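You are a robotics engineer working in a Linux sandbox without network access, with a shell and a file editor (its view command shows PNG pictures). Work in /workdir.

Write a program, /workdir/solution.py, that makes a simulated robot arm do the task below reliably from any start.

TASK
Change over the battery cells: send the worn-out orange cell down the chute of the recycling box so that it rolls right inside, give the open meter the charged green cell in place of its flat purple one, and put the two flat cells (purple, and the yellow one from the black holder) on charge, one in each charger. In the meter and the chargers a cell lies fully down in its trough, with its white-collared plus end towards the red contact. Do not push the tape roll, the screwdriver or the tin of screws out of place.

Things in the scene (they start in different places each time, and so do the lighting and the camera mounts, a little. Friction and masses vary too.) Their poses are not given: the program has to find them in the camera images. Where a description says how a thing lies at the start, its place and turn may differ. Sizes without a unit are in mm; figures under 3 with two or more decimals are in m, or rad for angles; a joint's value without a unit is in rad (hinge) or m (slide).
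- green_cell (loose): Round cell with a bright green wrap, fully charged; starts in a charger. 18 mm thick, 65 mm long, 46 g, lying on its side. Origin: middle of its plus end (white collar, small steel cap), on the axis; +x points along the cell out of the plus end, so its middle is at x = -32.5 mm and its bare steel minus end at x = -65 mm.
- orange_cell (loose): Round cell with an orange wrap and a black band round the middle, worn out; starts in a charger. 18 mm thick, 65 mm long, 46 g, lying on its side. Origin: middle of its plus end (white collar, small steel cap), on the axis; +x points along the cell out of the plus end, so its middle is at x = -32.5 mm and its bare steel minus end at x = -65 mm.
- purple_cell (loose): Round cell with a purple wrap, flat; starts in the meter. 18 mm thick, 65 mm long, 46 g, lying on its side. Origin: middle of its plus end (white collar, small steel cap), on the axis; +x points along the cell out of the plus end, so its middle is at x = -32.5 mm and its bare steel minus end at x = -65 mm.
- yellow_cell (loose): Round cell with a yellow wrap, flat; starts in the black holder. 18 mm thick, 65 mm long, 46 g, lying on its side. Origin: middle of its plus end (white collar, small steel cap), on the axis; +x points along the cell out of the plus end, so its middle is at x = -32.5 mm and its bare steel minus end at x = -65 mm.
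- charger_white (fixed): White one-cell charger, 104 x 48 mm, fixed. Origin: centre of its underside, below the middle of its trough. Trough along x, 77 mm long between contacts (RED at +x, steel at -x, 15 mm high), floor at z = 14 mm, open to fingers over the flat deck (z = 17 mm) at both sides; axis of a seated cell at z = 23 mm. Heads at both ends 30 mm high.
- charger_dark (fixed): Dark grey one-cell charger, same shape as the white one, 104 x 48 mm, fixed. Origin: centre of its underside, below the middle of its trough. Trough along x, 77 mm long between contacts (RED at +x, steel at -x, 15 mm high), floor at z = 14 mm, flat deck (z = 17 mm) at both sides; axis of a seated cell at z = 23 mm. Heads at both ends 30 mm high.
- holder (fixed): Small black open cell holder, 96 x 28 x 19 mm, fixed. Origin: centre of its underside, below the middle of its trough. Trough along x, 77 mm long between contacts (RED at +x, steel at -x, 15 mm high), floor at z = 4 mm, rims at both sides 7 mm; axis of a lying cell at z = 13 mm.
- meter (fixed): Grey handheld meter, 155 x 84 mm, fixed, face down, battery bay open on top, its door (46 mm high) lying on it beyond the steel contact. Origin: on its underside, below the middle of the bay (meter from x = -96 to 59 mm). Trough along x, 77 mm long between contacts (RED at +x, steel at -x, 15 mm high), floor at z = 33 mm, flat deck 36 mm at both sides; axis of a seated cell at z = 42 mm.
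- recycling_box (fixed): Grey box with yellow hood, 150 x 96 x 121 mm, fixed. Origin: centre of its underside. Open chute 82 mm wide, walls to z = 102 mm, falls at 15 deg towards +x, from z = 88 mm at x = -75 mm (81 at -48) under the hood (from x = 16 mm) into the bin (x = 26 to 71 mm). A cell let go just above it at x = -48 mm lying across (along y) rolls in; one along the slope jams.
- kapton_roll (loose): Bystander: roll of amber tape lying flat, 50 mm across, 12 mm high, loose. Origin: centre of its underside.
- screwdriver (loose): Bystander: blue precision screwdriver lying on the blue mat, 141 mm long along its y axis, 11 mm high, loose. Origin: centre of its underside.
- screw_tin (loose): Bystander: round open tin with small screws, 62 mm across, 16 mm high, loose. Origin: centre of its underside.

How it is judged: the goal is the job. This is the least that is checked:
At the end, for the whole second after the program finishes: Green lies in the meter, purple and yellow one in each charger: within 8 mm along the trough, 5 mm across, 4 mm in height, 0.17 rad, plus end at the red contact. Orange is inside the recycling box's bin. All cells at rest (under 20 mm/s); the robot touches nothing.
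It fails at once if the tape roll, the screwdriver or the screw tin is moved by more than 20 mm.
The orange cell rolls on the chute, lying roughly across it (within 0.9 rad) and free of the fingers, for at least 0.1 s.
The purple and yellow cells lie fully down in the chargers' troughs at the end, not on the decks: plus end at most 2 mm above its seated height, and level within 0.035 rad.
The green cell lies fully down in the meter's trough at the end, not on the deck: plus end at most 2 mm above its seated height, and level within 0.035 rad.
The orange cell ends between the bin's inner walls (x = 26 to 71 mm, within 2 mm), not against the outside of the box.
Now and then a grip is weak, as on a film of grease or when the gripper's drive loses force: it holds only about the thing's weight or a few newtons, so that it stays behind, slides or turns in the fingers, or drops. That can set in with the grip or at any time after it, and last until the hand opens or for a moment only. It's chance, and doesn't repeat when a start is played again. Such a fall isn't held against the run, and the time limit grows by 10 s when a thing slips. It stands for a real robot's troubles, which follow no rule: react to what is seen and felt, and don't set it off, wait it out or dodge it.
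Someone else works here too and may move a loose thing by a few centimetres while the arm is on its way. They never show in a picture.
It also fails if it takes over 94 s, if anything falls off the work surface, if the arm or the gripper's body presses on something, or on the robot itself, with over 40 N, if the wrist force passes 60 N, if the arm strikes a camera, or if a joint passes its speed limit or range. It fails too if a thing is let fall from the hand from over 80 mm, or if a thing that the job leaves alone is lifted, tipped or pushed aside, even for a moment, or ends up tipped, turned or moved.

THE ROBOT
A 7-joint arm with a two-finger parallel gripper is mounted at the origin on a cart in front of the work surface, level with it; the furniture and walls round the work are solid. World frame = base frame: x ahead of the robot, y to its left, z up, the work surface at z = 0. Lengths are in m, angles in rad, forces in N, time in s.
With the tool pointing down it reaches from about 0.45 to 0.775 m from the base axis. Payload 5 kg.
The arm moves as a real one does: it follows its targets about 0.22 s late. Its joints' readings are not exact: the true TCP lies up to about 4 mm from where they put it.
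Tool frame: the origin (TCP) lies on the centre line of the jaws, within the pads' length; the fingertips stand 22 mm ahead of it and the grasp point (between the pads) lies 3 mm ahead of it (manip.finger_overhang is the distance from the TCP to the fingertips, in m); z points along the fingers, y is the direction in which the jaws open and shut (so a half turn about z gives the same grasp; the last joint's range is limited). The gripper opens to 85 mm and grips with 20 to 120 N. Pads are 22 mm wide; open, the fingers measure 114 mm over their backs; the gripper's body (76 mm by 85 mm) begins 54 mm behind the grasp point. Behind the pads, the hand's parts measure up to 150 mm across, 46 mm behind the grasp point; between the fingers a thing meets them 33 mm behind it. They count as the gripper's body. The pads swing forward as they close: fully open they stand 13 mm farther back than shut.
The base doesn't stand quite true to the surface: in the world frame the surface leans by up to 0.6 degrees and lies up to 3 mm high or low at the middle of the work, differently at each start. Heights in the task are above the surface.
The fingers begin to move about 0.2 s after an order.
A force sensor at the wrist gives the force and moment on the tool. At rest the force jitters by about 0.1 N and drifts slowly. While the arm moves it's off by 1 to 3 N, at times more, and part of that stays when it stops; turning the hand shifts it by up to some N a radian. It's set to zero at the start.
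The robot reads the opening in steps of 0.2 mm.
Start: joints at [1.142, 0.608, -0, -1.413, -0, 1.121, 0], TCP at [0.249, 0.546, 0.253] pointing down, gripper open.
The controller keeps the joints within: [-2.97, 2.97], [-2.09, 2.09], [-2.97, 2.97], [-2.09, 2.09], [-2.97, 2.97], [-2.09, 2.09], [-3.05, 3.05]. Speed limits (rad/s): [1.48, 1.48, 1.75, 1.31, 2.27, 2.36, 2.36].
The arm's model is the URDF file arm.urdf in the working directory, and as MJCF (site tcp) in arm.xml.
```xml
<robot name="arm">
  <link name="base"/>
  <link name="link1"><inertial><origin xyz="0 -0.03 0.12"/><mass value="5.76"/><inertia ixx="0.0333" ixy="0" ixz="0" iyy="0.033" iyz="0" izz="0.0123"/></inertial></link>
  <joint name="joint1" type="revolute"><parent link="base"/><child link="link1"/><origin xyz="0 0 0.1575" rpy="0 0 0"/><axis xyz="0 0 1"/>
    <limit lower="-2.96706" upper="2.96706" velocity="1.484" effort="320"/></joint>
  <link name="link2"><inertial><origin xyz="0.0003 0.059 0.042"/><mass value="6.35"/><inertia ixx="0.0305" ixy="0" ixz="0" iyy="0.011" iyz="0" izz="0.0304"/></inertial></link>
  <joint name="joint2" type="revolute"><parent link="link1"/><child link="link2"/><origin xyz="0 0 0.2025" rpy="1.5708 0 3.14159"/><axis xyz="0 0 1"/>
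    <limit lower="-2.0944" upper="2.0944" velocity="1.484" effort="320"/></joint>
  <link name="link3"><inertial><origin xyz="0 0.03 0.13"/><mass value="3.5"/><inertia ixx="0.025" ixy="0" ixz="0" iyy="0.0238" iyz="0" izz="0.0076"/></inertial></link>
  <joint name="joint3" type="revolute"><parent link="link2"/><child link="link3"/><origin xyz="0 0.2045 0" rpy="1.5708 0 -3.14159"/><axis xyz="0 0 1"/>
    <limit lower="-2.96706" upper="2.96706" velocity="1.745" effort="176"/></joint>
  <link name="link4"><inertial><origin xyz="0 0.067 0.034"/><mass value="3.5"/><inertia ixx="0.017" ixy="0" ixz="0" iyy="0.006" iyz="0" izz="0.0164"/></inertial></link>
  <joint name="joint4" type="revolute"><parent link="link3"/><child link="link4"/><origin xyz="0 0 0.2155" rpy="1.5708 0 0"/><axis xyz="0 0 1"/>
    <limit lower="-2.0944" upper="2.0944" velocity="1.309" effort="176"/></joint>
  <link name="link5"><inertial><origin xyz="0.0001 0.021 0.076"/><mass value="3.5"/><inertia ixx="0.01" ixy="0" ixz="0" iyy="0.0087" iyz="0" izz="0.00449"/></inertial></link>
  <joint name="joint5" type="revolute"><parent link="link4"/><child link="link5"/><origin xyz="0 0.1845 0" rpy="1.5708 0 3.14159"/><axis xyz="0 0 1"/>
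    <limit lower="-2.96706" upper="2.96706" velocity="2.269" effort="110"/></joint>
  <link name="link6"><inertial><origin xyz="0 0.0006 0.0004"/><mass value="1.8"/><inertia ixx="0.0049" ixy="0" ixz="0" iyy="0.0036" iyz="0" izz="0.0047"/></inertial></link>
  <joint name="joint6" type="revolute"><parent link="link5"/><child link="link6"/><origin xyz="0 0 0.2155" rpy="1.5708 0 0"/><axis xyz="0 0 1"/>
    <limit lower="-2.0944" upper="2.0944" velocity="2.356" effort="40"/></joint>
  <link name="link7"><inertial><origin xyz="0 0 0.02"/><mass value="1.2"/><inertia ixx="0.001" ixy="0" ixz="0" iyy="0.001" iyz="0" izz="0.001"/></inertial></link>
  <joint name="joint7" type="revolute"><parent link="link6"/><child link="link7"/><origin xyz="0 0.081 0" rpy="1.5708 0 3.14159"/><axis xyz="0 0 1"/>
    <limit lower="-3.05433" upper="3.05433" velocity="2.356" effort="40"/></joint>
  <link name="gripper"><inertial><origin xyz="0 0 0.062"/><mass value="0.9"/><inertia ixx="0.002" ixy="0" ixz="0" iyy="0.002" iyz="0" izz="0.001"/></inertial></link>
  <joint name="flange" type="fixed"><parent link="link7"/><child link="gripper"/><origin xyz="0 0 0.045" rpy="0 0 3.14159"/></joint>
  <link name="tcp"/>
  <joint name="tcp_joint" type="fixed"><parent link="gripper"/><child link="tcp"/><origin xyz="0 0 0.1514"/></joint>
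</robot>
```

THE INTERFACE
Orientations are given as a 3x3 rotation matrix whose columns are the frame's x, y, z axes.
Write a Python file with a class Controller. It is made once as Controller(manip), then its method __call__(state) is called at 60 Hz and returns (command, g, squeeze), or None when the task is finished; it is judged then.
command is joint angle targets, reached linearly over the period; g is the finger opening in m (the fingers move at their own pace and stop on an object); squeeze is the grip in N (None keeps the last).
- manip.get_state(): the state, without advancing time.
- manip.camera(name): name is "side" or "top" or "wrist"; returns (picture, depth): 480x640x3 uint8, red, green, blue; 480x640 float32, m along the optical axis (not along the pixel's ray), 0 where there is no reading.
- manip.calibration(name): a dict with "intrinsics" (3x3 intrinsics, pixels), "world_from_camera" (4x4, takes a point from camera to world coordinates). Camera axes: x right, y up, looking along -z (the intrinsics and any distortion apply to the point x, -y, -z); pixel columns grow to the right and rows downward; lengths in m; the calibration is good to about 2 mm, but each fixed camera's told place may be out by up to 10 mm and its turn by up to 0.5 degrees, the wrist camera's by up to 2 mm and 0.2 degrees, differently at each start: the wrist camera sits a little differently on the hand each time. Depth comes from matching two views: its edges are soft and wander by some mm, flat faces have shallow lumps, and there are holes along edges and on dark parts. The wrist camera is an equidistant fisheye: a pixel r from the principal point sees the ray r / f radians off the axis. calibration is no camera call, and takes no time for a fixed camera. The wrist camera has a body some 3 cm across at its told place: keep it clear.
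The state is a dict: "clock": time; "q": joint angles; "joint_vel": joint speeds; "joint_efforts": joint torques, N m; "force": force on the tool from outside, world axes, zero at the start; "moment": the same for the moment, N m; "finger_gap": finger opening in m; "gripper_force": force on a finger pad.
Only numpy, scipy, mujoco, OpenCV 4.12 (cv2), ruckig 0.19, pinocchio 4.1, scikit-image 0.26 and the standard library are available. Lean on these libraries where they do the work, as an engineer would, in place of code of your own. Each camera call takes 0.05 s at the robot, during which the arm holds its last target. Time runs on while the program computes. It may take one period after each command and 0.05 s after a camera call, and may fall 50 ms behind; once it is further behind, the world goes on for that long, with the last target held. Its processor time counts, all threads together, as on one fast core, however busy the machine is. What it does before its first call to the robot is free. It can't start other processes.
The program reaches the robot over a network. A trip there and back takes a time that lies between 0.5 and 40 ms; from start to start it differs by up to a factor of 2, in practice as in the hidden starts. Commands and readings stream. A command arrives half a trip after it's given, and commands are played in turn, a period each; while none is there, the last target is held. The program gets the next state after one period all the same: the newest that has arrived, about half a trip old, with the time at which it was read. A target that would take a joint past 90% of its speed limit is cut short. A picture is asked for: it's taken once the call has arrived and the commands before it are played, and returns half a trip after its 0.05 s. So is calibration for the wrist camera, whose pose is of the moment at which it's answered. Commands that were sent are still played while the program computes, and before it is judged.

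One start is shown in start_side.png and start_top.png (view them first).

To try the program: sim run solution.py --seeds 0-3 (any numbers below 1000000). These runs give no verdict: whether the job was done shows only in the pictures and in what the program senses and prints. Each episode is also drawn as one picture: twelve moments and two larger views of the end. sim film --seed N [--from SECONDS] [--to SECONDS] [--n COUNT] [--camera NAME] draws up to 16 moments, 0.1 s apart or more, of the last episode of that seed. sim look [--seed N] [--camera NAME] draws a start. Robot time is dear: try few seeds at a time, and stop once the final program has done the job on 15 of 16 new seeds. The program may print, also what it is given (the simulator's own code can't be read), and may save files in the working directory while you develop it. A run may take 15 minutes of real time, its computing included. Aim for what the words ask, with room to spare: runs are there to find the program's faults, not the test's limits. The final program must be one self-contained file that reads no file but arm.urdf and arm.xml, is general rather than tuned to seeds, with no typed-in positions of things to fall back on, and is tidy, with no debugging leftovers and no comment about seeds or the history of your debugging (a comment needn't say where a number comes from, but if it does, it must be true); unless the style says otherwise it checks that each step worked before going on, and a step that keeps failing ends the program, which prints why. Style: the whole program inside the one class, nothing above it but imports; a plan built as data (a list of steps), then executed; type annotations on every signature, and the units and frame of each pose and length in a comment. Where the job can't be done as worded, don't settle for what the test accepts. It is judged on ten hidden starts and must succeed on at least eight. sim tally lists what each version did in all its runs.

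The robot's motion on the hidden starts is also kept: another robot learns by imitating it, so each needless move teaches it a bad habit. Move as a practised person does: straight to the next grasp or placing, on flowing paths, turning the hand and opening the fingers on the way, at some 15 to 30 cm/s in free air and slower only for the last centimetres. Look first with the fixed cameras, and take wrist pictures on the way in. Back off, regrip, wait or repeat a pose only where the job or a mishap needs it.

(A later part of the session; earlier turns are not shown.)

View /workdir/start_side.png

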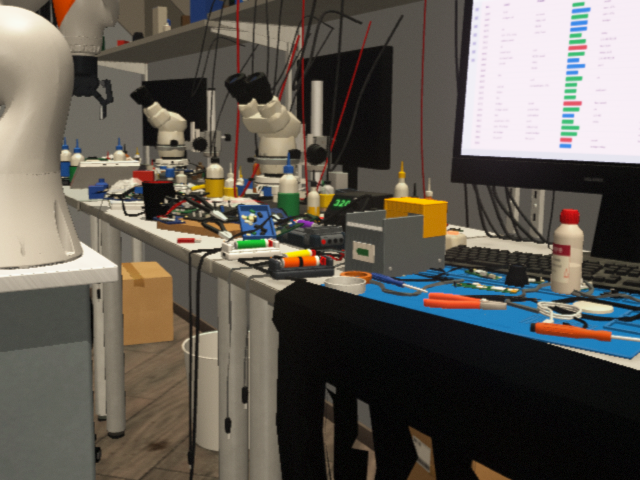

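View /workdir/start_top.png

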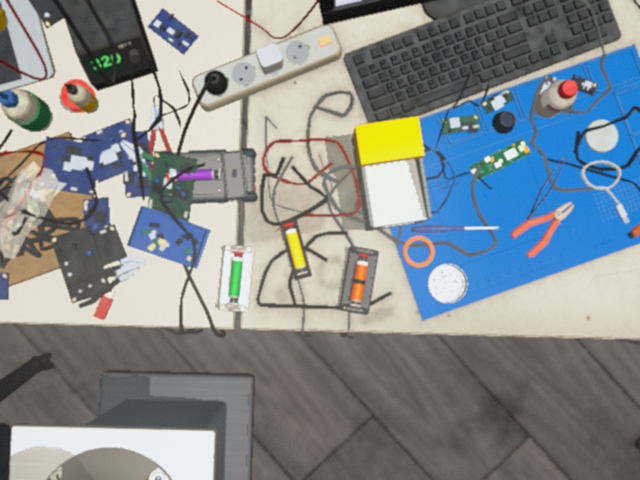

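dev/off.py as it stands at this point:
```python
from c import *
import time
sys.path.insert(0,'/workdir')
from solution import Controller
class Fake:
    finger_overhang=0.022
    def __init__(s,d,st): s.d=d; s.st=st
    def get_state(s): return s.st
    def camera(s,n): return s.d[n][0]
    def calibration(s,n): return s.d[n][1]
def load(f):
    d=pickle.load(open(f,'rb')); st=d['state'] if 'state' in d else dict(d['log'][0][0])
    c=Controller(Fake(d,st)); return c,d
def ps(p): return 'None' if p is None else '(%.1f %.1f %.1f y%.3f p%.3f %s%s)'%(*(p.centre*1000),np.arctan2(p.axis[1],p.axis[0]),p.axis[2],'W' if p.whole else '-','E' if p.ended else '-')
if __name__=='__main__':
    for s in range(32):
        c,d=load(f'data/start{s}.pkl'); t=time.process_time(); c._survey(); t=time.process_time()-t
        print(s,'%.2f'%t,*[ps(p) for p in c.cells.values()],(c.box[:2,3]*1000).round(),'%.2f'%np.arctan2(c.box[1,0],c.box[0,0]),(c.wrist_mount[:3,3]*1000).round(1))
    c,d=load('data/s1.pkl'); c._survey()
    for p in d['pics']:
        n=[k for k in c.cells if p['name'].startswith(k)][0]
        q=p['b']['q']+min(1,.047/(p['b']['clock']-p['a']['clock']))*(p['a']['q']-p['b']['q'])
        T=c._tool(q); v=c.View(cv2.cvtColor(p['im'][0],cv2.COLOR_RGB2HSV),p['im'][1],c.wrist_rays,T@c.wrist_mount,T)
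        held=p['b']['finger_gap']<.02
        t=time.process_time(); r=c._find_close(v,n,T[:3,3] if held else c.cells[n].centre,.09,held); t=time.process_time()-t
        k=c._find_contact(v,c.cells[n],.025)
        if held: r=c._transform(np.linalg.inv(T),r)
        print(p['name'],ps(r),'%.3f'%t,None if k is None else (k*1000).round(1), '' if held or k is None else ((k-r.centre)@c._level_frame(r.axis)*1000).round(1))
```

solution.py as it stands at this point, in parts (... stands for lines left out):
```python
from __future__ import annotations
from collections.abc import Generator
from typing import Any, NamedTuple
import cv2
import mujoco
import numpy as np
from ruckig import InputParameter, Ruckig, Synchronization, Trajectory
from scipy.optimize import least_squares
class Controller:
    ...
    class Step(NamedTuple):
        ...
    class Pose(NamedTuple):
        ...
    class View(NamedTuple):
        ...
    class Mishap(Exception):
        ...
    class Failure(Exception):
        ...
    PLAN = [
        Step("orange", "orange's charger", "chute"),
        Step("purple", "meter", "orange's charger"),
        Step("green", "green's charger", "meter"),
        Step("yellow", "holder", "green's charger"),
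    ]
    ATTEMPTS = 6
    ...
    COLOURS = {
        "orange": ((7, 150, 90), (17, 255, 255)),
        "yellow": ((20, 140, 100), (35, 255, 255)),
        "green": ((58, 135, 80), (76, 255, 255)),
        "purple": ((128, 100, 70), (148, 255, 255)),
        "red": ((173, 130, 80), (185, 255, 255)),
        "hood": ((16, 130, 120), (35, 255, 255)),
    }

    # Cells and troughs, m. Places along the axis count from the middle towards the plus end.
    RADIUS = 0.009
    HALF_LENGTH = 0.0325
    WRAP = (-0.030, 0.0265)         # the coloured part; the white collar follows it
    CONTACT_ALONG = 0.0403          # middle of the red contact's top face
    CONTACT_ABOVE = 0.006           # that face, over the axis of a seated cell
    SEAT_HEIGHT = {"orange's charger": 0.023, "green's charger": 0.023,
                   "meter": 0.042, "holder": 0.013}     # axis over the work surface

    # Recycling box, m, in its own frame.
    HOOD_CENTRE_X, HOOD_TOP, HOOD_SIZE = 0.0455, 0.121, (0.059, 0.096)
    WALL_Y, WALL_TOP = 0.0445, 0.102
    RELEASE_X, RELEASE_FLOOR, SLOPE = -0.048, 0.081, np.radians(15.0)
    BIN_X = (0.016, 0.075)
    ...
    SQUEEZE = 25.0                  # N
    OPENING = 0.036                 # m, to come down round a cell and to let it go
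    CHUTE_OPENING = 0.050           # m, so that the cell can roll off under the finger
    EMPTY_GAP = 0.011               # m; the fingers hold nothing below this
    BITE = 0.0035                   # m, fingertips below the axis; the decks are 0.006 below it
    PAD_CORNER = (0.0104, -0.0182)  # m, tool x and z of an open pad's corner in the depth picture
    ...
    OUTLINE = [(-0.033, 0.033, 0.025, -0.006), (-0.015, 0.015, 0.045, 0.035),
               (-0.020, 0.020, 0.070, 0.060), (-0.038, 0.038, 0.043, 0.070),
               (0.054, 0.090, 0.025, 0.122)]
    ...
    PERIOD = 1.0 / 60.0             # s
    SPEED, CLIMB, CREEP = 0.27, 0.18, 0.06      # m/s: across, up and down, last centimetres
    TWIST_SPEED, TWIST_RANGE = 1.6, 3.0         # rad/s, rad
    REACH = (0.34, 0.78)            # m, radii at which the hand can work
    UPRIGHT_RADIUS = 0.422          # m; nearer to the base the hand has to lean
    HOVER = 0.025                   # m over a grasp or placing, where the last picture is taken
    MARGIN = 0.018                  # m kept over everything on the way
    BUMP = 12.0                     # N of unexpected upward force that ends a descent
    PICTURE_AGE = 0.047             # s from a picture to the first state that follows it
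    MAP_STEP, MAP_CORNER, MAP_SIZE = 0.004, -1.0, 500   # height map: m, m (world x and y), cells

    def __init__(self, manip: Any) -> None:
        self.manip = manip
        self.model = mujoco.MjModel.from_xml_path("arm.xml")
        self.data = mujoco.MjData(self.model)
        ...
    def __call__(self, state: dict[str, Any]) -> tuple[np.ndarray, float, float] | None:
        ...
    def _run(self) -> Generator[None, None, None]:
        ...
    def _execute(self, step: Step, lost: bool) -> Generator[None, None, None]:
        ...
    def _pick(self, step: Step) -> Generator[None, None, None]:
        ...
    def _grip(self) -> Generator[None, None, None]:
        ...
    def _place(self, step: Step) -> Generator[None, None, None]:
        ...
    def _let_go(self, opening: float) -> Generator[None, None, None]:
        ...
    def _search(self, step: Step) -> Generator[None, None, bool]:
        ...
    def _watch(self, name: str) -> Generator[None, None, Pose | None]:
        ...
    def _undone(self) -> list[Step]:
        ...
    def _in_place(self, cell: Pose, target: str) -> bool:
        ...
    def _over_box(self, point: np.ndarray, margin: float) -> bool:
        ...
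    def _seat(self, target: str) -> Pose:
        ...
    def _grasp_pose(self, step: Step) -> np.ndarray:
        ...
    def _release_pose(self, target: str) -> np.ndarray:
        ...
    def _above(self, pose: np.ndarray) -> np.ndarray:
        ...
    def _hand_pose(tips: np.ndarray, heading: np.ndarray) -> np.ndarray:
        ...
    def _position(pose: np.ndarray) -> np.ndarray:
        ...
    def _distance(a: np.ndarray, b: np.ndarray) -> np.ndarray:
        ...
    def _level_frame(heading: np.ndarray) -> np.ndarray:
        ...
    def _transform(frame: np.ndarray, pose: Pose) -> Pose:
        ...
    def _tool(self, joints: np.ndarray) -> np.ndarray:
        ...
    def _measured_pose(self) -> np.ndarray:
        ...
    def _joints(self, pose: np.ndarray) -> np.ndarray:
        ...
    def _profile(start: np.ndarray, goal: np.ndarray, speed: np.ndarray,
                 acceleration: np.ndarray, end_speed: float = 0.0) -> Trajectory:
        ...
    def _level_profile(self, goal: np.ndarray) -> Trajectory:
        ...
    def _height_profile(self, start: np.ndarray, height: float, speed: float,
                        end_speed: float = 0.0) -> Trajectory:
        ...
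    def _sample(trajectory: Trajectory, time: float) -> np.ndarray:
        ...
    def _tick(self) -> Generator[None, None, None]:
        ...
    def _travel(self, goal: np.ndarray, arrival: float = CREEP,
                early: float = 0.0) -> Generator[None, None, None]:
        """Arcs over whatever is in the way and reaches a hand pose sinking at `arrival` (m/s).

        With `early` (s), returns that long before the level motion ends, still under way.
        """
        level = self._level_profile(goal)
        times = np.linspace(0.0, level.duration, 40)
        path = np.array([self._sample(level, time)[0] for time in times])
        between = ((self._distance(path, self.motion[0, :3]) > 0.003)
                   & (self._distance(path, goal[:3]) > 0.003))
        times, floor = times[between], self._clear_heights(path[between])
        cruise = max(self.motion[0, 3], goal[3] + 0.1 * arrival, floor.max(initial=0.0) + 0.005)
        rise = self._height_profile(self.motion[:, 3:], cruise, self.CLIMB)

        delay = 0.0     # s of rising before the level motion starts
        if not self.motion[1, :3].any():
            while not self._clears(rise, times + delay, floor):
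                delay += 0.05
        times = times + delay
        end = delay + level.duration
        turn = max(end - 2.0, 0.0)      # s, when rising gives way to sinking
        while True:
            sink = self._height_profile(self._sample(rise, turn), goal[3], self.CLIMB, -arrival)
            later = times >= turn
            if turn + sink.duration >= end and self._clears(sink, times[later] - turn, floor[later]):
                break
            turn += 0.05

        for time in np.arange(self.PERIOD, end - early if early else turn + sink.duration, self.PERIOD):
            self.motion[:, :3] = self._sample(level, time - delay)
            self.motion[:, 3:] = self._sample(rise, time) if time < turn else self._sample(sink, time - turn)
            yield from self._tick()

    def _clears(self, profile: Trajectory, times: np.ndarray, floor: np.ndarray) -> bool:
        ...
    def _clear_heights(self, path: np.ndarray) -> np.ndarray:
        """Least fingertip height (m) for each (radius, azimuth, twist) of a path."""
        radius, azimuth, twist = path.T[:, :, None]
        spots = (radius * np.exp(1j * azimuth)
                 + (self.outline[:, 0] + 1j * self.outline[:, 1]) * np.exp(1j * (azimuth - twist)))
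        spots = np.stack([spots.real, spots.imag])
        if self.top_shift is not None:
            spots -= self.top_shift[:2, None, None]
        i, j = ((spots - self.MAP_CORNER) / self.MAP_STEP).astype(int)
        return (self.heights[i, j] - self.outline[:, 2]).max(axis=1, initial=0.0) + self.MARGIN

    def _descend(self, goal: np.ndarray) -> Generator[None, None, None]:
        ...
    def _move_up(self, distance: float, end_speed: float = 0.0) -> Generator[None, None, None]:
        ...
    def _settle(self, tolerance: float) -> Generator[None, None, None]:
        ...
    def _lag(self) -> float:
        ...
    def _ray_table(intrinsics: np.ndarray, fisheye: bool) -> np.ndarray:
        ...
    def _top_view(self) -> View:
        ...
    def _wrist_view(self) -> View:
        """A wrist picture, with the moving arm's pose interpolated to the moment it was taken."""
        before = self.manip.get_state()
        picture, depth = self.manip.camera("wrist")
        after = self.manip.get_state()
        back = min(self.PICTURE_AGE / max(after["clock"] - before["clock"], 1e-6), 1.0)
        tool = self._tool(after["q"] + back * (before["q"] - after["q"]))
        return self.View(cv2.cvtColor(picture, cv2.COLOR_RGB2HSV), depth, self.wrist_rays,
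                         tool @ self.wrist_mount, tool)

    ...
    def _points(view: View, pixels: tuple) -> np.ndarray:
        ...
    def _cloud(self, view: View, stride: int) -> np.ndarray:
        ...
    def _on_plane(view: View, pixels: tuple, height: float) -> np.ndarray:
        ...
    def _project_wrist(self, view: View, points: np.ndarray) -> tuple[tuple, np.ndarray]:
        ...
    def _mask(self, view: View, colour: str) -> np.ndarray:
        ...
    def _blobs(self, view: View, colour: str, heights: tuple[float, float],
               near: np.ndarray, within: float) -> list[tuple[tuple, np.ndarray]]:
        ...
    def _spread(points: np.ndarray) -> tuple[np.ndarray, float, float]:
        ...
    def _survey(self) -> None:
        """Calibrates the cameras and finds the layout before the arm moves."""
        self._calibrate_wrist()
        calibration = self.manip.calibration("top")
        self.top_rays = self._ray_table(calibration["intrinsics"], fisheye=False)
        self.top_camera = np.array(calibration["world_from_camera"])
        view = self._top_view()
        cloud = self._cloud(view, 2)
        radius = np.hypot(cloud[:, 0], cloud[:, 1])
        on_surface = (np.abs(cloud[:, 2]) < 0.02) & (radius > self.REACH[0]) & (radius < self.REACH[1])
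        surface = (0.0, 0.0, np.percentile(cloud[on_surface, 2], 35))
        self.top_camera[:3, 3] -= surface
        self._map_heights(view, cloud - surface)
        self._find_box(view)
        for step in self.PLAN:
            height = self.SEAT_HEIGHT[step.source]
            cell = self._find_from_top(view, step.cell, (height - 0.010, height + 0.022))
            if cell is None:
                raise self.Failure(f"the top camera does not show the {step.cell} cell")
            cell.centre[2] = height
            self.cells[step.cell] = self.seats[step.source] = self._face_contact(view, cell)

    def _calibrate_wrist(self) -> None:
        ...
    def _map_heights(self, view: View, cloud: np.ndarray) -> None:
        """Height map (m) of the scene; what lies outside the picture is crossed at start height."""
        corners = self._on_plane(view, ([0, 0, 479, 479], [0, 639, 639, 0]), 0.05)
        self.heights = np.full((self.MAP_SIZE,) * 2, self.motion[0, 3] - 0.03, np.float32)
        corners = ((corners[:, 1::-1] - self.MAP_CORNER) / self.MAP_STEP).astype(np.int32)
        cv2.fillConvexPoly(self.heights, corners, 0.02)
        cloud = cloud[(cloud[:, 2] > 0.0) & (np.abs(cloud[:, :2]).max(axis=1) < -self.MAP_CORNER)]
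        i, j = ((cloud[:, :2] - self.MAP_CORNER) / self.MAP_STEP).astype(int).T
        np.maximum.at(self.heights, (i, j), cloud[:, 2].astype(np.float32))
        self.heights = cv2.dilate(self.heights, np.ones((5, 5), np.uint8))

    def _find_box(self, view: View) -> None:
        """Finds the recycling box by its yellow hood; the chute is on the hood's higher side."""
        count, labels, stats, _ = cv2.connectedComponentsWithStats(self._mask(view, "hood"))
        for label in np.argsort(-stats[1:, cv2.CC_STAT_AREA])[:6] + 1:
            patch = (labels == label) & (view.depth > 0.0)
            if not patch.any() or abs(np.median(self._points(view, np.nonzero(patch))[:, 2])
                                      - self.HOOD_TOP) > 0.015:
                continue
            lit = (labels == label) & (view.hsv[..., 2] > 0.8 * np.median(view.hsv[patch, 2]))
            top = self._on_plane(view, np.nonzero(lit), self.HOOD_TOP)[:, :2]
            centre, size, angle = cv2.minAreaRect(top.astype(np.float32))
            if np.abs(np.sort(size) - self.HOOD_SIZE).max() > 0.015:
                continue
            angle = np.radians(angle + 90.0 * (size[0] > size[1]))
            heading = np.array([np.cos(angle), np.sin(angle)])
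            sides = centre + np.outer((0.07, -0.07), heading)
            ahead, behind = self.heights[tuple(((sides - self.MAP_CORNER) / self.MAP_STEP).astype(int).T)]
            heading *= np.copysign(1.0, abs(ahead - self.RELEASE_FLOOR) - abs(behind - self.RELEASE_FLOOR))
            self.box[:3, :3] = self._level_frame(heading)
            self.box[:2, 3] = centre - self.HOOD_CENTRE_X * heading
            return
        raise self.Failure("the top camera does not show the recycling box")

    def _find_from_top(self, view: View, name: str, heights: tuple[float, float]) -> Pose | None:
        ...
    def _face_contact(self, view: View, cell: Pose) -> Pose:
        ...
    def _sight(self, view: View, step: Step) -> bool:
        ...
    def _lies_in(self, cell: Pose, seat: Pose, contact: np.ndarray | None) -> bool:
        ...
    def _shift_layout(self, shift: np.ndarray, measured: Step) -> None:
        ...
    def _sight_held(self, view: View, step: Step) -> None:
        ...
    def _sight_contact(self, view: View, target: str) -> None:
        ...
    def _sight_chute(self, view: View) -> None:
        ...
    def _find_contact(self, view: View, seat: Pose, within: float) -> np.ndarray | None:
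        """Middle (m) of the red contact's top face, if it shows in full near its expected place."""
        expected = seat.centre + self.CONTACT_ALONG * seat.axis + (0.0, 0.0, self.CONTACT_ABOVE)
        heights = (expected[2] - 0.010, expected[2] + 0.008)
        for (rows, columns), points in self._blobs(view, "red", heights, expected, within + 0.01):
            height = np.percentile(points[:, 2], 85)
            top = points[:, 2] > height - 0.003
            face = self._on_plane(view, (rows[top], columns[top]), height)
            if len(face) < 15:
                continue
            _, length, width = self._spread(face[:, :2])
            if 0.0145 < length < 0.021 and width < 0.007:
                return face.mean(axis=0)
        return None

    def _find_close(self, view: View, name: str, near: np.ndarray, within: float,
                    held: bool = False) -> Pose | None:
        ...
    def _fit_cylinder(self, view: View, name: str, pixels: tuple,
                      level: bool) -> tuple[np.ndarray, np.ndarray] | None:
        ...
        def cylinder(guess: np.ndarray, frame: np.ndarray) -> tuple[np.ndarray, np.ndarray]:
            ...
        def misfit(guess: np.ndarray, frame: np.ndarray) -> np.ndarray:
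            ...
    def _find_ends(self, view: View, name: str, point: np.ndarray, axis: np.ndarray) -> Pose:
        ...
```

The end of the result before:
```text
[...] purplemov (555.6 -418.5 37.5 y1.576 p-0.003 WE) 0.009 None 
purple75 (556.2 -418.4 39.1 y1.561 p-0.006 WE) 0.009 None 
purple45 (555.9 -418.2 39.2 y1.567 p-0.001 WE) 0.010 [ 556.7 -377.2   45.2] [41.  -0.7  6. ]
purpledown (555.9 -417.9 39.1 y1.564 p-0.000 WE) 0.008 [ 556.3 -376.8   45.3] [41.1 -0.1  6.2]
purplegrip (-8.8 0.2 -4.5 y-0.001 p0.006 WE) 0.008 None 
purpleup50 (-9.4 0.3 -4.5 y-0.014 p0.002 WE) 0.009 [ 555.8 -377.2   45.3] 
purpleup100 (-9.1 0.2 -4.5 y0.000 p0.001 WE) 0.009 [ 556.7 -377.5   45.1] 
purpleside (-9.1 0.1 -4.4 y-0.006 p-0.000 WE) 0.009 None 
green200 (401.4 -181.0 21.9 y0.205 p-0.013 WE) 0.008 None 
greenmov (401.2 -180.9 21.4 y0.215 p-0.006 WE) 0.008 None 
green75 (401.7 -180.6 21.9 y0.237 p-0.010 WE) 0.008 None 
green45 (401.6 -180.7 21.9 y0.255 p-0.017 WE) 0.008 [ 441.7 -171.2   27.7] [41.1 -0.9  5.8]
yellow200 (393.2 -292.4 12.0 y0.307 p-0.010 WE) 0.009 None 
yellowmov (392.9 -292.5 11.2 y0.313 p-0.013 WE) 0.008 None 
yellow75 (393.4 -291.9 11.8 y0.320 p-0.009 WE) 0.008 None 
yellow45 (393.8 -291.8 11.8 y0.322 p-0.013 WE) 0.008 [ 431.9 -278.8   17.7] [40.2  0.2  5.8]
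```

```bash
cd /workdir; cat > dev/v7.py <<'E'
from off import *
c,d=load('data/s1.pkl'); c._survey()
for p in d['pics']:
    n=[k for k in c.cells if p['name'].startswith(k)][0]
    T=c._tool(p['b']['q']); v=c.View(cv2.cvtColor(p['im'][0],cv2.COLOR_RGB2HSV),p['im'][1],c.wrist_rays,T@c.wrist_mount,T)
    s=c.cells[n]; e=s.centre+.04*s.axis+[0,0,.006]
    for (r,co),pts in c._blobs(v,'red',(e[2]-.01,e[2]+.008),e,.035):
        h=np.percentile(pts[:,2],85); top=pts[:,2]>h-.003; f=c._on_plane(v,(r[top],co[top]),h); a,l,w=c._spread(f[:,:2])
        ex=np.percentile(f[:,:2]@a,[1,99])
        print(p['name'],len(pts),top.sum(),'%.1f %.1f ext %.1f'%(l*1e3,w*1e3,np.ptp(ex)*1e3),np.median(v.hsv[r,co],0),f.mean(0)*1e3)
for st,q,g in d['log'][::2]:
    if 10.5<st['clock']<13.6: print(st['clock'],round(st['finger_gap']*1e3,1),round(st['gripper_force'],1),end=' | ')
E
python dev/v7.py
```

```text
orange200 113 76 15.3 3.3 ext 14.5 [  1. 186. 230.] [ 418.3834 -389.1088   27.4228]
orangemov 20 20 13.1 2.5 ext 11.2 [  1. 198. 239.] [ 418.5839 -388.2935   19.8912]
orange75 235 179 14.1 4.0 ext 14.5 [  2. 202. 230.] [ 418.2937 -388.7334   27.2924]
orange45 362 285 14.7 4.3 ext 15.3 [  1. 207. 230.] [ 418.279  -388.9158   27.6329]
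orangedown 482 375 14.9 4.1 ext 15.0 [  2.  211.5 232.5] [ 418.3649 -388.6975   27.2486]
orangegrip 504 399 14.9 4.2 ext 15.3 [  2. 214. 230.] [ 418.2567 -388.8089   27.5692]
orangeup50 293 226 13.7 4.5 ext 14.3 [  1. 201. 228.] [ 418.0343 -388.5404   27.9548]
orangeup100 182 130 14.3 4.2 ext 14.7 [  1.  194.  230.5] [ 418.1539 -389.2516   27.6867]
orangeside 179 131 16.0 3.8 ext 15.6 [  1. 188. 224.] [ 417.942  -387.73     27.7159]
purple200 118 77 15.6 3.7 ext 15.7 [179.  178.5 165. ] [ 556.6208 -378.0093   44.1928]
purple75 257 165 13.8 4.0 ext 14.3 [  0. 192. 170.] [ 555.8687 -377.1904   44.7759]
purple45 359 234 15.1 3.7 ext 15.3 [  0. 199. 178.] [ 556.7581 -377.2493   45.1163]
purpledown 523 351 14.6 4.2 ext 15.1 [  0. 206. 175.] [ 556.2461 -376.8384   44.9738]
purplegrip 539 369 14.2 4.1 ext 15.1 [  1. 207. 172.] [ 555.9339 -376.7802   45.2597]
purpleup50 322 206 15.2 3.9 ext 14.9 [  1.  197.  165.5] [ 555.7789 -377.1707   45.5497]
purpleup100 167 103 15.1 2.9 ext 15.1 [  0. 188. 173.] [ 556.7268 -377.522    45.3999]
purpleside 209 148 14.1 5.1 ext 14.7 [  1. 191. 203.] [ 555.8098 -377.1718   45.1049]
green200 72 44 13.4 2.3 ext 13.8 [  3. 179. 239.] [ 441.4372 -171.7789   26.8185]
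greenmov 38 38 13.6 2.0 ext 13.3 [  3. 179. 241.] [ 441.9879 -171.4823   20.3322]
green75 206 159 13.9 3.6 ext 14.2 [  3. 184. 234.] [ 441.4355 -171.0211   27.5339]
green45 294 248 15.1 3.6 ext 15.3 [  3.  183.  236.5] [ 441.6799 -171.1701   27.665 ]
yellow200 108 73 14.2 4.5 ext 14.9 [  3. 190. 215.] [ 431.6961 -279.7947   17.3223]
yellowmov 20 20 12.6 2.3 ext 11.9 [  2.  197.  219.5] [ 431.9865 -277.2124    9.9322]
yellow75 260 196 14.4 4.3 ext 15.0 [  3. 205. 226.] [ 432.0245 -279.7403   17.2668]
yellow45 353 261 15.3 3.8 ext 15.3 [  3. 210. 230.] [ 431.8825 -278.8048   17.5956]
10.5833 16.3 40.0 | 10.6167 16.3 40.0 | 10.65 16.3 39.9 | 10.6833 16.3 39.5 | 10.7167 16.3 39.3 | 10.75 16.3 39.0 | 10.7833 16.3 38.9 | 10.8167 16.3 38.9 | 10.85 16.3 38.9 | 10.8833 16.3 38.9 | 10.9167 16.3 38.9 | 10.95 16.3 38.9 | 10.9833 16.3 38.9 | 11.0167 16.3 38.9 | 11.05 16.3 38.9 | 11.0833 16.3 38.9 | 11.1167 16.3 38.9 | 11.15 16.3 38.9 | 11.1833 16.3 38.9 | 11.2167 16.3 38.9 | 11.25 16.3 38.9 | 11.2833 16.3 38.9 | 11.3167 16.3 38.9 | 11.35 16.3 38.9 | 11.3833 16.3 38.9 | 11.4167 16.3 38.9 | 11.45 16.3 38.9 | 11.55 16.3 38.9 | 11.5833 16.3 38.9 | 11.6167 16.3 38.9 | 11.65 16.3 38.9 | 11.6833 16.3 38.9 | 11.7167 16.3 38.9 | 11.75 16.3 38.9 | 11.7833 16.3 38.9 | 11.8167 16.3 38.9 | 11.85 16.3 38.9 | 11.8833 16.3 38.9 | 11.9167 16.3 38.9 | 11.95 16.3 38.9 | 11.9833 16.3 38.9 | 12.0167 16.3 38.9 | 12.05 16.3 38.9 | 12.0833 16.3 38.9 | 12.1167 16.3 38.9 | 12.15 16.3 38.9 | 12.1833 16.3 38.9 | 12.2167 16.3 38.9 | 12.25 16.3 38.9 | 12.2833 16.3 38.9 | 12.3167 16.3 38.9 | 12.35 16.3 38.9 | 12.3833 16.3 38.9 | 12.4167 16.3 38.9 | 12.5167 16.3 38.9 | 12.55 16.3 38.9 | 12.5833 16.3 38.9 | 12.6167 16.3 38.9 | 12.65 16.3 38.9 | 12.6833 16.3 38.9 | 12.7167 16.3 38.9 | 12.75 16.3 38.9 | 12.7833 16.3 38.9 | 12.8167 16.3 38.9 | 12.85 16.3 38.9 | 12.8833 16.3 38.9 | 12.9167 16.3 38.9 | 12.95 16.3 38.9 | 12.9833 16.3 38.9 | 13.0167 16.3 38.9 | 13.05 16.3 38.9 | 13.0833 16.3 38.9 | 13.1167 16.3 38.9 |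 13.15 16.3 38.9 | 13.1833 16.3 38.9 | 13.2167 16.3 38.9 | 13.25 16.3 38.9 | 13.2833 16.3 39.4 | 13.3167 16.3 39.4 | 13.35 17.5 12.0 | 13.3833 17.7 5.0 | 13.4833 16.0 43.3 | 13.5167 16.0 43.3 | 13.55 16.0 43.3 | 13.5833 16.0 43.3 |
```

```bash
cd /workdir; python - <<'E'
s=open('solution.py').read()
s=s.replace("0.0145 < length < 0.021","0.0128 < length < 0.019").replace("CONTACT_ALONG = 0.0403","CONTACT_ALONG = 0.0408").replace("PICTURE_AGE = 0.047","PICTURE_AGE = 0.053")
s=s.replace('''back = min(self.PICTURE_AGE / max(after["clock"] - before["clock"], 1e-6), 1.0)''','''back = self.PICTURE_AGE / max(after["clock"] - before["clock"], self.PICTURE_AGE)''')
open('solution.py','w').write(s)
E
cat > dev/tail.py <<'E'


import pickle, time, os
_Base = Controller
def _ps(p): return 'None' if p is None else '(%.1f %.1f %.1f y%.3f p%.3f %s%s)'%(*(p.centre*1000),np.arctan2(p.axis[1],p.axis[0]),p.axis[2],'W' if p.whole else '-','E' if p.ended else '-')
class Controller(_Base):
    def __init__(s, m):
        s.log=[]; s.views=[]; s.out='/workdir/data/run_%d'%time.time_ns(); os.mkdir(s.out)
        super().__init__(m)
    def say(s,*a): print('%.2f'%s.state['clock'],*a)
    def _wrist_view(s):
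        v=super()._wrist_view(); s.views.append((s.state['clock'],v.hsv,v.depth,v.camera.copy(),v.tool)); return v
    def _find_close(s,view,name,near,within,held=False):
        r=super()._find_close(view,name,near,within,held)
        s.say('#%d'%(len(s.views)-1),name,'held' if held else '',_ps(s._transform(np.linalg.inv(view.tool),r) if held and r else r)); return r
    def _sight_contact(s,v,t):
        a=s.seats[t]; super()._sight_contact(v,t); s.say('   seat',_ps(a),'->',_ps(s.seats[t]) if a is not s.seats[t] else 'no contact')
    def _sight_chute(s,v):
        a=s.box[:3,3].copy(); super()._sight_chute(v); s.say('   chute',((s.box[:3,3]-a)@s.box[:3,:3]*1000).round(1))
    def _shift_layout(s,sh,m): s.say('   shift',(sh*1000).round(1)); super()._shift_layout(sh,m)
    def fault(s,r): return r
    def __call__(s,st):
        r=super().__call__(st)
        if r is not None: r=s.fault(r)
        s.log.append((st,s.motion.copy(),s.opening))
        if r is None:
            pickle.dump(dict(log=s.log,views=s.views,K=s.wrist_intrinsics),open(s.out+'/d.pkl','wb')); print(s.out)
        return r
E
cat > dev/go.sh <<'E'
#!/bin/bash
cd /workdir; cat solution.py dev/tail.py $2 > dev/logged.py; sim run dev/logged.py --seeds $1
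E
chmod +x dev/go.sh; time dev/go.sh 1
```

```text
seed 1: stopped at 17.30 s: the force at the wrist passed 60 N (17.3 s)
  peaks (forces smoothed over 0.04 s; joint_speed as a share of its limit): {'wrist_N': 61.42, 'joint_speed': 0.67}
  printed:
    4.18 #1 orange  (378.3 -388.6 23.2 y0.004 p0.001 -E)
    4.18    shift [  8.6 -12.2   0.2]
    5.01 #2 orange  (377.3 -387.7 21.6 y-0.040 p-0.012 WE)
    7.41 #3 orange held (-1.1 0.2 -3.9 y-0.009 p0.072 WE)
    7.41    chute [-0.   1.5 -2.7]
    8.87 #4 orange  None
    10.12 #5 purple  (555.9 -418.5 38.9 y1.576 p-0.001 WE)
    12.66 #6 purple held (0.2 -0.0 -3.8 y0.004 p-0.003 WE)
    12.66    seat (377.3 -387.7 21.6 y-0.040 p0.000 WE) -> (377.4 -387.3 21.6 y-0.040 p0.000 WE)
    14.01 #7 purple  (377.4 -387.5 22.0 y-0.034 p-0.010 WE)
    15.40 #8 green  (401.3 -181.0 22.4 y0.233 p-0.015 WE)
seed 1 drawn, picture: /workdir/pics/film_36_1.png
1 run

real	0m34.243s
user	0m0.032s
sys	0m0.004s
```

View /workdir/pics/film_36_1.png

```bash
cd /workdir; sim film --seed 1 --from 15.8 --to 17.3 --n 12 --camera wrist;  sim film --seed 1 --from 15.8 --to 17.3 --n 6 --camera side
```

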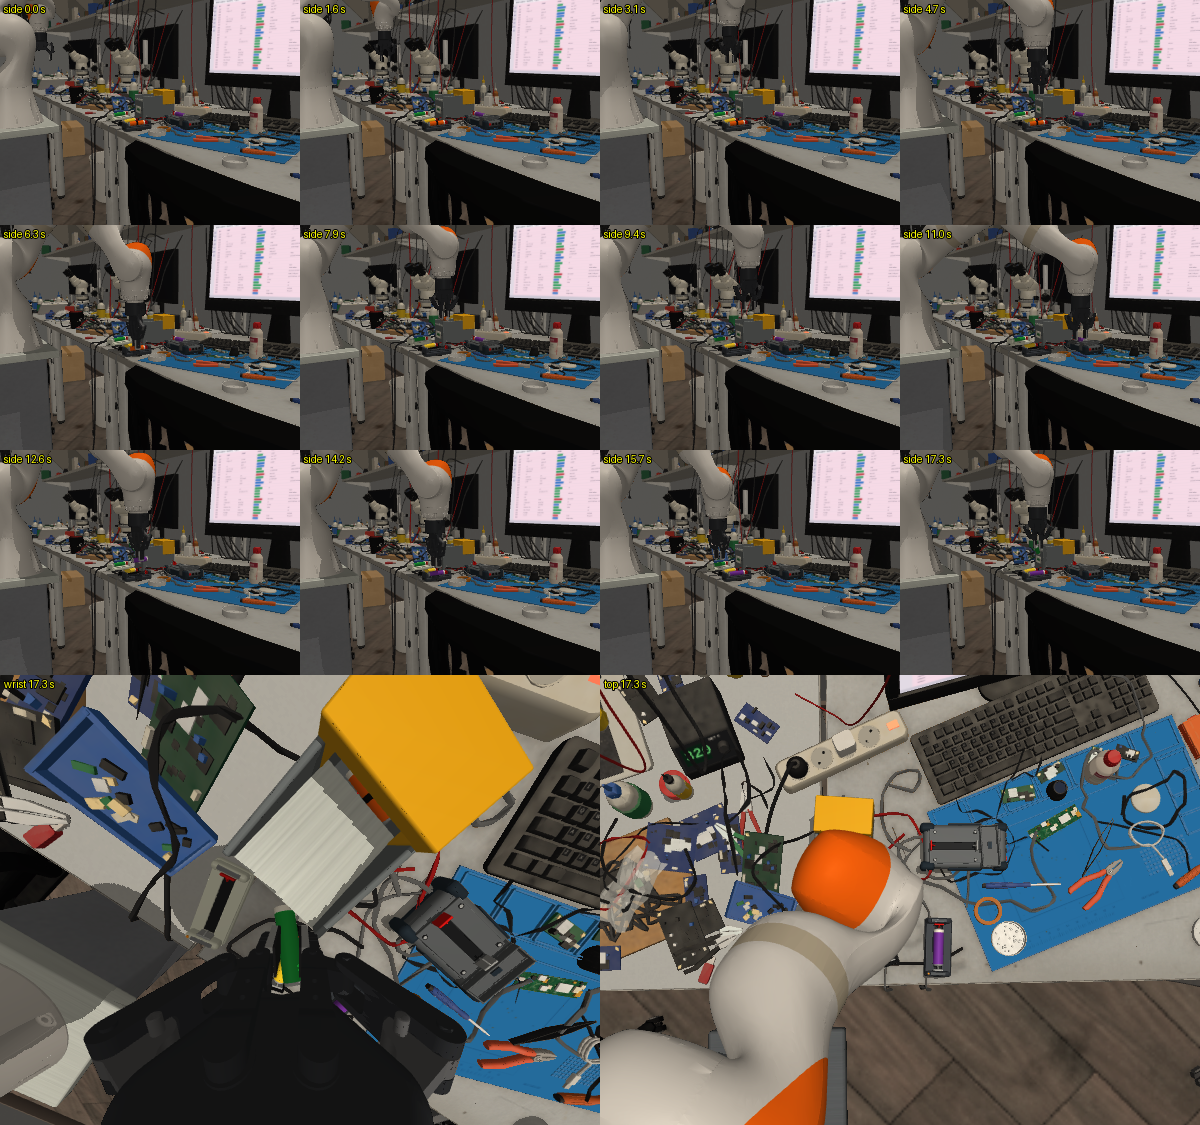

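```text
picture: /workdir/pics/part_0_1.png
picture: /workdir/pics/part_1_1.png
```

View /workdir/pics/part_0_1.png

```bash
cd /workdir; cat > dev/v8.py <<'E'
from off import *
c,d=load('data/start1.pkl'); c._survey(); c._shift_layout(np.array([.0086,-.0122,0]),None)
def show(goal):
    for i,_ in enumerate(c._travel(goal)):
        if i%6==0: print(i,(c._position(c.motion[0])*1000).round(),c.motion[0,2].round(2),(c._clear_heights(c.motion[:1,:3])*1000).round())
    print(c.motion[1])
show(c._above(c._grasp_pose(c.PLAN[0])))
c.motion[:]=0; c.motion[0]=c._grasp_pose(c.PLAN[2]); s=c.seats['meter']
show(c._above(c._hand_pose(s.centre,s.axis)))
cv2.imwrite('pics/a.png',cv2.resize(cv2.applyColorMap(np.clip(c.heights[300:480,30:400][::-1,::-1]/.25*255,0,255).astype('u1'),cv2.COLORMAP_TURBO),None,fx=3,fy=3))
E
python dev/v8.py
```

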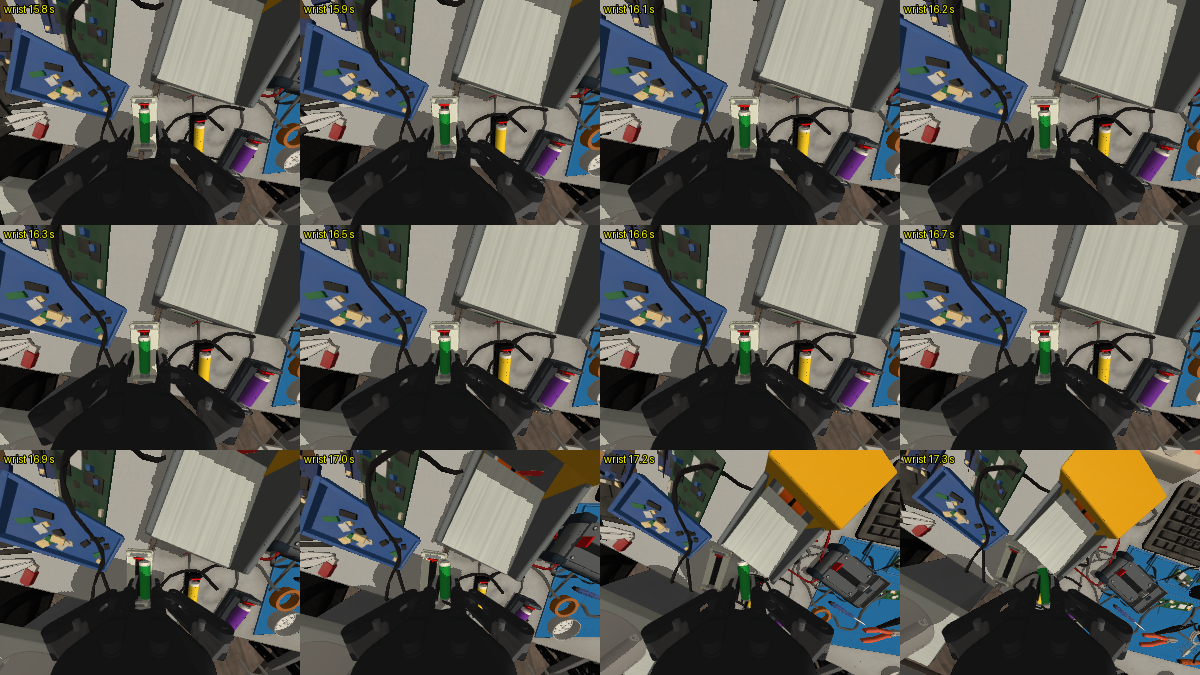

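```text
0 [249. 546. 231.] -0.0 [225.]
6 [251. 545. 231.] -0.0 [225.]
12 [258. 541. 231.] -0.01 [225.]
18 [273. 533. 231.] -0.02 [225.]
24 [293. 521. 231.] -0.03 [225.]
30 [315. 506. 231.] -0.05 [225.]
36 [337. 490. 231.] -0.07 [225.]
42 [358. 474. 231.] -0.09 [225.]
48 [378. 456. 231.] -0.1 [225.]
54 [397. 437. 231.] -0.12 [225.]
60 [415. 418. 231.] -0.14 [225.]
66 [433. 398. 231.] -0.16 [225.]
72 [449. 378. 231.] -0.17 [225.]
78 [465. 356. 231.] -0.19 [225.]
84 [479. 334. 231.] -0.21 [225.]
90 [492. 312. 231.] -0.23 [225.]
96 [505. 289. 231.] -0.24 [225.]
102 [516. 265. 231.] -0.26 [225.]
108 [526. 241. 231.] -0.28 [225.]
114 [535. 217. 231.] -0.3 [225.]
120 [543. 192. 231.] -0.31 [225.]
126 [550. 167. 231.] -0.33 [225.]
132 [556. 142. 231.] -0.35 [225.]
138 [560. 116. 231.] -0.37 [159.]
144 [563.  91. 231.] -0.38 [105.]
150 [566.  65. 231.] -0.4 [81.]
156 [567.  40. 231.] -0.42 [74.]
162 [567.  14. 231.] -0.44 [64.]
168 [565. -11. 231.] -0.46 [72.]
174 [563. -37. 231.] -0.47 [80.]
180 [559. -62. 231.] -0.49 [82.]
186 [555. -87. 231.] -0.51 [84.]
192 [ 549. -111.  231.] -0.53 [84.]
198 [ 542. -135.  231.] -0.54 [113.]
204 [ 534. -159.  231.] -0.56 [117.]
210 [ 525. -183.  231.] -0.58 [117.]
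216 [ 515. -206.  229.] -0.6 [117.]
222 [ 504. -228.  219.] -0.61 [116.]
228 [ 492. -250.  202.] -0.63 [116.]
234 [ 479. -271.  184.] -0.65 [116.]
240 [ 466. -292.  166.] -0.67 [115.]
246 [ 451. -311.  148.] -0.68 [49.]
252 [ 435. -331.  130.] -0.7 [44.]
258 [ 419. -349.  112.] -0.72 [58.]
264 [ 403. -366.   94.] -0.74 [62.]
270 [ 389. -378.   76.] -0.75 [62.]
276 [ 381. -386.   60.] -0.76 [62.]
282 [ 378. -388.   49.] -0.76 [62.]
[ 0.    0.   -0.   -0.06]
0 [ 404. -182.   20.] -0.64 [62.]
6 [ 404. -182.   21.] -0.64 [62.]
12 [ 404. -182.   30.] -0.64 [62.]
18 [ 404. -182.   45.] -0.64 [62.]
24 [ 405. -184.   63.] -0.65 [62.]
30 [ 411. -190.   81.] -0.71 [62.]
36 [ 423. -203.   99.] -0.81 [62.]
42 [ 439. -221.  113.] -0.94 [114.]
48 [ 455. -241.  120.] -1.08 [114.]
54 [ 470. -261.  121.] -1.22 [116.]
60 [ 484. -282.  121.] -1.36 [116.]
66 [ 498. -304.  121.] -1.51 [116.]
72 [ 511. -326.  121.] -1.65 [60.]
78 [ 524. -350.  121.] -1.79 [67.]
84 [ 535. -373.  116.] -1.93 [80.]
90 [ 546. -396.  104.] -2.06 [80.]
96 [ 552. -412.   88.] -2.15 [80.]
102 [ 555. -419.   75.] -2.19 [80.]
108 [ 555. -420.   68.] -2.2 [80.]
[ 0.      0.     -0.     -0.0604]
```

```bash
cd /workdir; python - <<'E'
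s=open('solution.py').read()
s=s.replace("if not self.motion[1, :3].any():","if np.abs(self.motion[1, :2]).max() < 0.02:")
s=s.replace('''        self._find_box(view)
''','''        self._find_box(view)
        # The depth picture blurs the box's thin walls away, so they go into the map as known.
        walls = np.mgrid[-0.083:0.083:0.002, -0.056:0.056:0.002].reshape(2, -1).T
        spots = self._map_index(walls @ self.box[:2, :2].T + self.box[:2, 3])
        self.heights[spots] = np.maximum(self.heights[spots], self.WALL_TOP)
''')
s=s.replace('''        spots = np.stack([spots.real, spots.imag])
        if self.top_shift is not None:
            spots -= self.top_shift[:2, None, None]
        i, j = ((spots - self.MAP_CORNER) / self.MAP_STEP).astype(int)
        return (self.heights[i, j] - self.outline[:, 2]).max(axis=1, initial=0.0) + self.MARGIN
''','''        below = self.heights[self._map_index(np.stack([spots.real, spots.imag], axis=-1))]
        return (below - self.outline[:, 2]).max(axis=1, initial=0.0) + self.MARGIN

    def _map_index(self, spots: np.ndarray) -> tuple:
        """Indices into the height map, which the top camera drew, of world (x, y) in m."""
        if self.top_shift is not None:
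            spots = spots - self.top_shift[:2]
        index = ((spots - self.MAP_CORNER) / self.MAP_STEP).astype(np.int32)
        return tuple(np.moveaxis(np.clip(index, 0, self.MAP_SIZE - 1), -1, 0))
''')
s=s.replace('''        corners = ((corners[:, 1::-1] - self.MAP_CORNER) / self.MAP_STEP).astype(np.int32)
        cv2.fillConvexPoly(self.heights, corners, 0.02)
        cloud = cloud[(cloud[:, 2] > 0.0) & (np.abs(cloud[:, :2]).max(axis=1) < -self.MAP_CORNER)]
        i, j = ((cloud[:, :2] - self.MAP_CORNER) / self.MAP_STEP).astype(int).T
        np.maximum.at(self.heights, (i, j), cloud[:, 2].astype(np.float32))
''','''        cv2.fillConvexPoly(self.heights, np.column_stack(self._map_index(corners[:, :2])[::-1]), 0.02)
        np.maximum.at(self.heights, self._map_index(cloud[:, :2]), cloud[:, 2].astype(np.float32))
''')
s=s.replace("self.heights[tuple(((sides - self.MAP_CORNER) / self.MAP_STEP).astype(int).T)]","self.heights[self._map_index(sides)]")
open('solution.py','w').write(s)
E
python dev/v8.py | tail -20; time dev/go.sh 0-2
```

```text
6 [ 404. -182.   21.] -0.64 [62.]
12 [ 404. -182.   30.] -0.64 [62.]
18 [ 404. -182.   45.] -0.64 [62.]
24 [ 404. -182.   63.] -0.64 [62.]
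30 [ 404. -183.   81.] -0.65 [62.]
36 [ 407. -186.   99.] -0.67 [62.]
42 [ 416. -196.  116.] -0.75 [62.]
48 [ 431. -212.  127.] -0.87 [126.]
54 [ 447. -231.  131.] -1.01 [126.]
60 [ 462. -251.  131.] -1.15 [126.]
66 [ 477. -272.  131.] -1.29 [126.]
72 [ 491. -293.  131.] -1.44 [126.]
78 [ 505. -315.  131.] -1.58 [126.]
84 [ 518. -338.  131.] -1.72 [64.]
90 [ 530. -361.  126.] -1.86 [74.]
96 [ 541. -385.  114.] -2.0 [80.]
102 [ 549. -405.   97.] -2.11 [80.]
108 [ 554. -416.   80.] -2.18 [80.]
114 [ 555. -420.   71.] -2.2 [80.]
[ 0.      0.     -0.     -0.0601]
seed 0: ran (27.92 s)
  peaks (forces smoothed over 0.04 s; joint_speed as a share of its limit): {'wrist_N': 8.58, 'joint_speed': 0.67}
  printed:
    4.08 #1 orange  (406.4 -381.4 26.6 y-0.225 p-0.038 -E)
    4.08    shift [-2.9  1.3  3.6]
    4.83 #2 orange  (405.3 -382.2 24.0 y-0.196 p-0.007 WE)
    7.81 #3 orange held (0.4 0.0 -3.5 y-0.012 p0.004 WE)
    7.81    chute [-0.  -0.9 -1.4]
    9.27 #4 orange  None
    11.12 #5 purple  (563.0 -431.7 42.5 y1.626 p-0.002 WE)
    14.09 #6 purple held (-0.0 -0.0 -3.5 y-0.003 p-0.007 WE)
    14.09    seat (405.3 -382.2 24.0 y-0.196 p0.000 WE) -> (404.4 -382.0 24.0 y-0.196 p0.000 WE)
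    15.44 #7 purple  (404.3 -381.6 24.2 y-0.188 p-0.008 WE)
    16.37 #8 green  (441.6 -288.7 25.3 y-0.136 p-0.005 WE)
    19.36 #9 green held (0.0 -0.0 -2.8 y-0.007 p0.004 WE)
    19.36    seat (563.0 -431.7 42.5 y1.626 p0.000 WE) -> (562.9 -431.0 42.5 y1.626 p0.000 WE)
    20.69 #10 green  (562.7 -430.5 42.6 y1.623 p0.005 WE)
    22.48 #11 yellow  (389.7 -189.1 16.5 y-0.203 p-0.013 WE)
    24.66 #12 yellow held (-0.2 0.1 -2.5 y-0.001 p0.004 WE)
    24.66    seat (441.6 -288.7 25.3 y-0.136 p0.000 WE) -> (441.2 -287.6 25.3 y-0.136 p0.000 WE)
    26.00 #13 yellow  (441.1 -288.5 25.6 y-0.120 p-0.007 WE)
    All four cells are in place.
    /workdir/data/run_1799216426281425309
seed 1: stopped at 44.48 s: the program stopped with an error, or used up its computing time (44.48 s)
  peaks (forces smoothed over 0.04 s; joint_speed as a share of its limit): {'wrist_N': 9.14, 'joint_speed': 0.69}
  printed:
    Traceback (most recent call last):
      File "/workdir/dev/logged.py", line 950, in __call__
        pickle.dump(dict(log=s.log,views=s.views,K=s.wrist_intrinsics),open(s.out+'/d.pkl','wb')); print(s.out)
        ~~~~~~~~~~~^^^^^^^^^^^^^^^^^^^^^^^^^^^^^^^^^^^^^^^^^^^^^^^^^^^^^^^^^^^^^^^^^^^^^^^^^^^^^^
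    OSError: [Errno 27] File too large
    4.18 #1 orange  (378.3 -388.6 23.2 y0.004 p0.001 -E)
    4.18    shift [  8.6 -12.2   0.2]
    5.01 #2 orange  (377.3 -387.7 21.6 y-0.040 p-0.012 WE)
    7.67 #3 orange held (0.1 0.2 -3.8 y-0.007 p0.012 WE)
    7.67    chute [-0.   1.3 -2.6]
    9.17 #4 orange  None
    10.43 #5 purple  (555.8 -418.5 38.8 y1.575 p-0.002 WE)
    13.26 #6 purple held (0.1 0.1 -3.9 y0.002 p0.004 WE)
    13.26    seat (377.3 -387.7 21.6 y-0.040 p0.000 WE) -> (377.3 -387.4 21.6 y-0.040 p0.000 WE)
    14.61 #7 purple  (377.4 -387.5 22.1 y-0.031 p-0.009 WE)
    16.00 #8 green  (401.2 -180.9 22.4 y0.236 p-0.007 WE)
    19.09 #9 green held (0.3 0.1 -3.0 y-0.005 p0.011 WE)
    19.09    seat (555.8 -418.5 38.8 y1.575 p0.000 WE) -> (556.2 -418.7 38.8 y1.575 p0.000 WE)
    20.44 #10 green  (555.7 -418.3 39.9 y1.563 p-0.006 WE)
    21.81 #11 yellow  (393.6 -292.3 12.5 y0.316 p-0.015 WE)
    24.10 #12 yellow held (0.3 0.1 -3.0 y-0.007 p0.010 WE)
    24.10    seat (401.2 -180.9 22.4 y0.236 p0.000 WE) -> (401.6 -180.7 22.4 y0.236 p0.000 WE)
    25.44 #13 yellow  (401.5 -180.7 22.6 y0.242 p-0.012 WE)
    The orange cell has left its place.
    26.53 #14 orange  None
    26.80 #15 orange  None
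    28.25 #16 orange  None
    30.26 #17 orange  None
    At 30.3 s, orange cell: it is not where it was.
    30.91 #18 orange  None
    32.24 #19 orange  (876.7 -91.3 67.7 y-2.400 p0.000 -E)
    32.51 #20 orange  (873.4 -88.3 67.6 y-2.657 p-0.000 -E)
    32.77 #21 orange  (878.2 -91.5 67.0 y-2.345 p0.000 -E)
    33.04 #22 orange  (876.5 -90.0 67.8 y-2.463 p0.000 -E)
    33.04 #23 orange  None
    34.47 #24 orange  None
    At 34.5 s, orange cell: it is not where it was.
    35.12 #25 orange  None
    36.45 #26 orange  (876.6 -91.0 68.2 y-2.453 p0.000 -E)
    36.73 #27 orange  (876.6 -90.9 67.3 y-2.479 p0.000 -E)
    36.73 #28 orange  None
    38.15 #29 orange  None
    At 38.1 s, orange cell: it is not where it was.
    38.79 #30 orange  None
    40.14 #31 orange  None
    40.41 #32 orange  (878.2 -92.0 67.0 y-2.402 p0.000 -E)
    40.67 #33 orange  (877.2 -92.4 67.4 y-2.389 p0.000 -E)
    40.67 #34 orange  None
    42.10 #35 orange  None
    At 42.1 s, orange cell: it is not where it was.
    42.73 #36 orange  None
    44.08 #37 orange  (878.5 -92.3 66.6 y-2.297 p0.000 -E)
    44.35 #38 orange  (878.6 -92.3 67.2 y-2.323 p0.000 -E)
    Stopped: the orange cell lies out of reach.
seed 2: ran (27.88 s)
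  peaks (forces smoothed over 0.04 s; joint_speed as a share of its limit): {'wrist_N': 7.38, 'joint_speed': 0.67}
  printed:
    4.08 #1 orange  None
    4.08    shift [-5.4 -0.1 -2.7]
    4.91 #2 orange  (395.4 -375.9 19.1 y-0.232 p-0.009 WE)
    7.84 #3 orange held (0.1 0.2 -4.2 y-0.005 p0.003 WE)
    7.84    chute [ 0.  -1.4 -0.7]
    9.30 #4 orange  None
    10.28 #5 purple  (557.2 -112.5 40.3 y-1.465 p0.000 WE)
    11.19 #6 purple  (558.2 -110.2 40.1 y1.654 p0.001 -E)
    14.34 #7 purple held (-1.7 0.1 -4.1 y0.023 p-0.010 WE)
    14.34    seat (395.4 -375.9 19.1 y-0.232 p0.000 WE) -> (396.5 -374.8 19.1 y-0.232 p0.000 WE)
    15.68 #8 purple  (396.4 -375.6 20.4 y-0.217 p-0.000 WE)
    16.72 #9 green  (434.6 -278.2 20.8 y-0.191 p-0.005 WE)
    19.51 #10 green held (0.0 0.2 -3.1 y-0.006 p0.000 WE)
    19.51    seat (558.2 -110.2 40.1 y1.654 p0.000 -E) -> no contact
    20.88 #11 green  (559.7 -109.2 40.6 y1.590 p0.000 -E)
    22.43 #12 yellow  (395.2 -192.3 10.7 y-0.233 p-0.012 WE)
    24.60 #13 yellow held (0.2 0.2 -3.9 y-0.004 p0.001 WE)
    24.60    seat (434.6 -278.2 20.8 y-0.191 p0.000 WE) -> (432.8 -277.5 20.8 y-0.191 p0.000 WE)
    25.96 #14 yellow  (432.8 -277.7 21.2 y-0.198 p-0.005 WE)
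    All four cells are in place.
    /workdir/data/run_1799216425617123493
seed 0 drawn, picture: /workdir/pics/film_39_0.png
seed 1 drawn, picture: /workdir/pics/film_39_1.png
seed 2 drawn, picture: /workdir/pics/film_39_2.png
3 run

real	1m43.344s
user	0m0.036s
sys	0m0.019s
```

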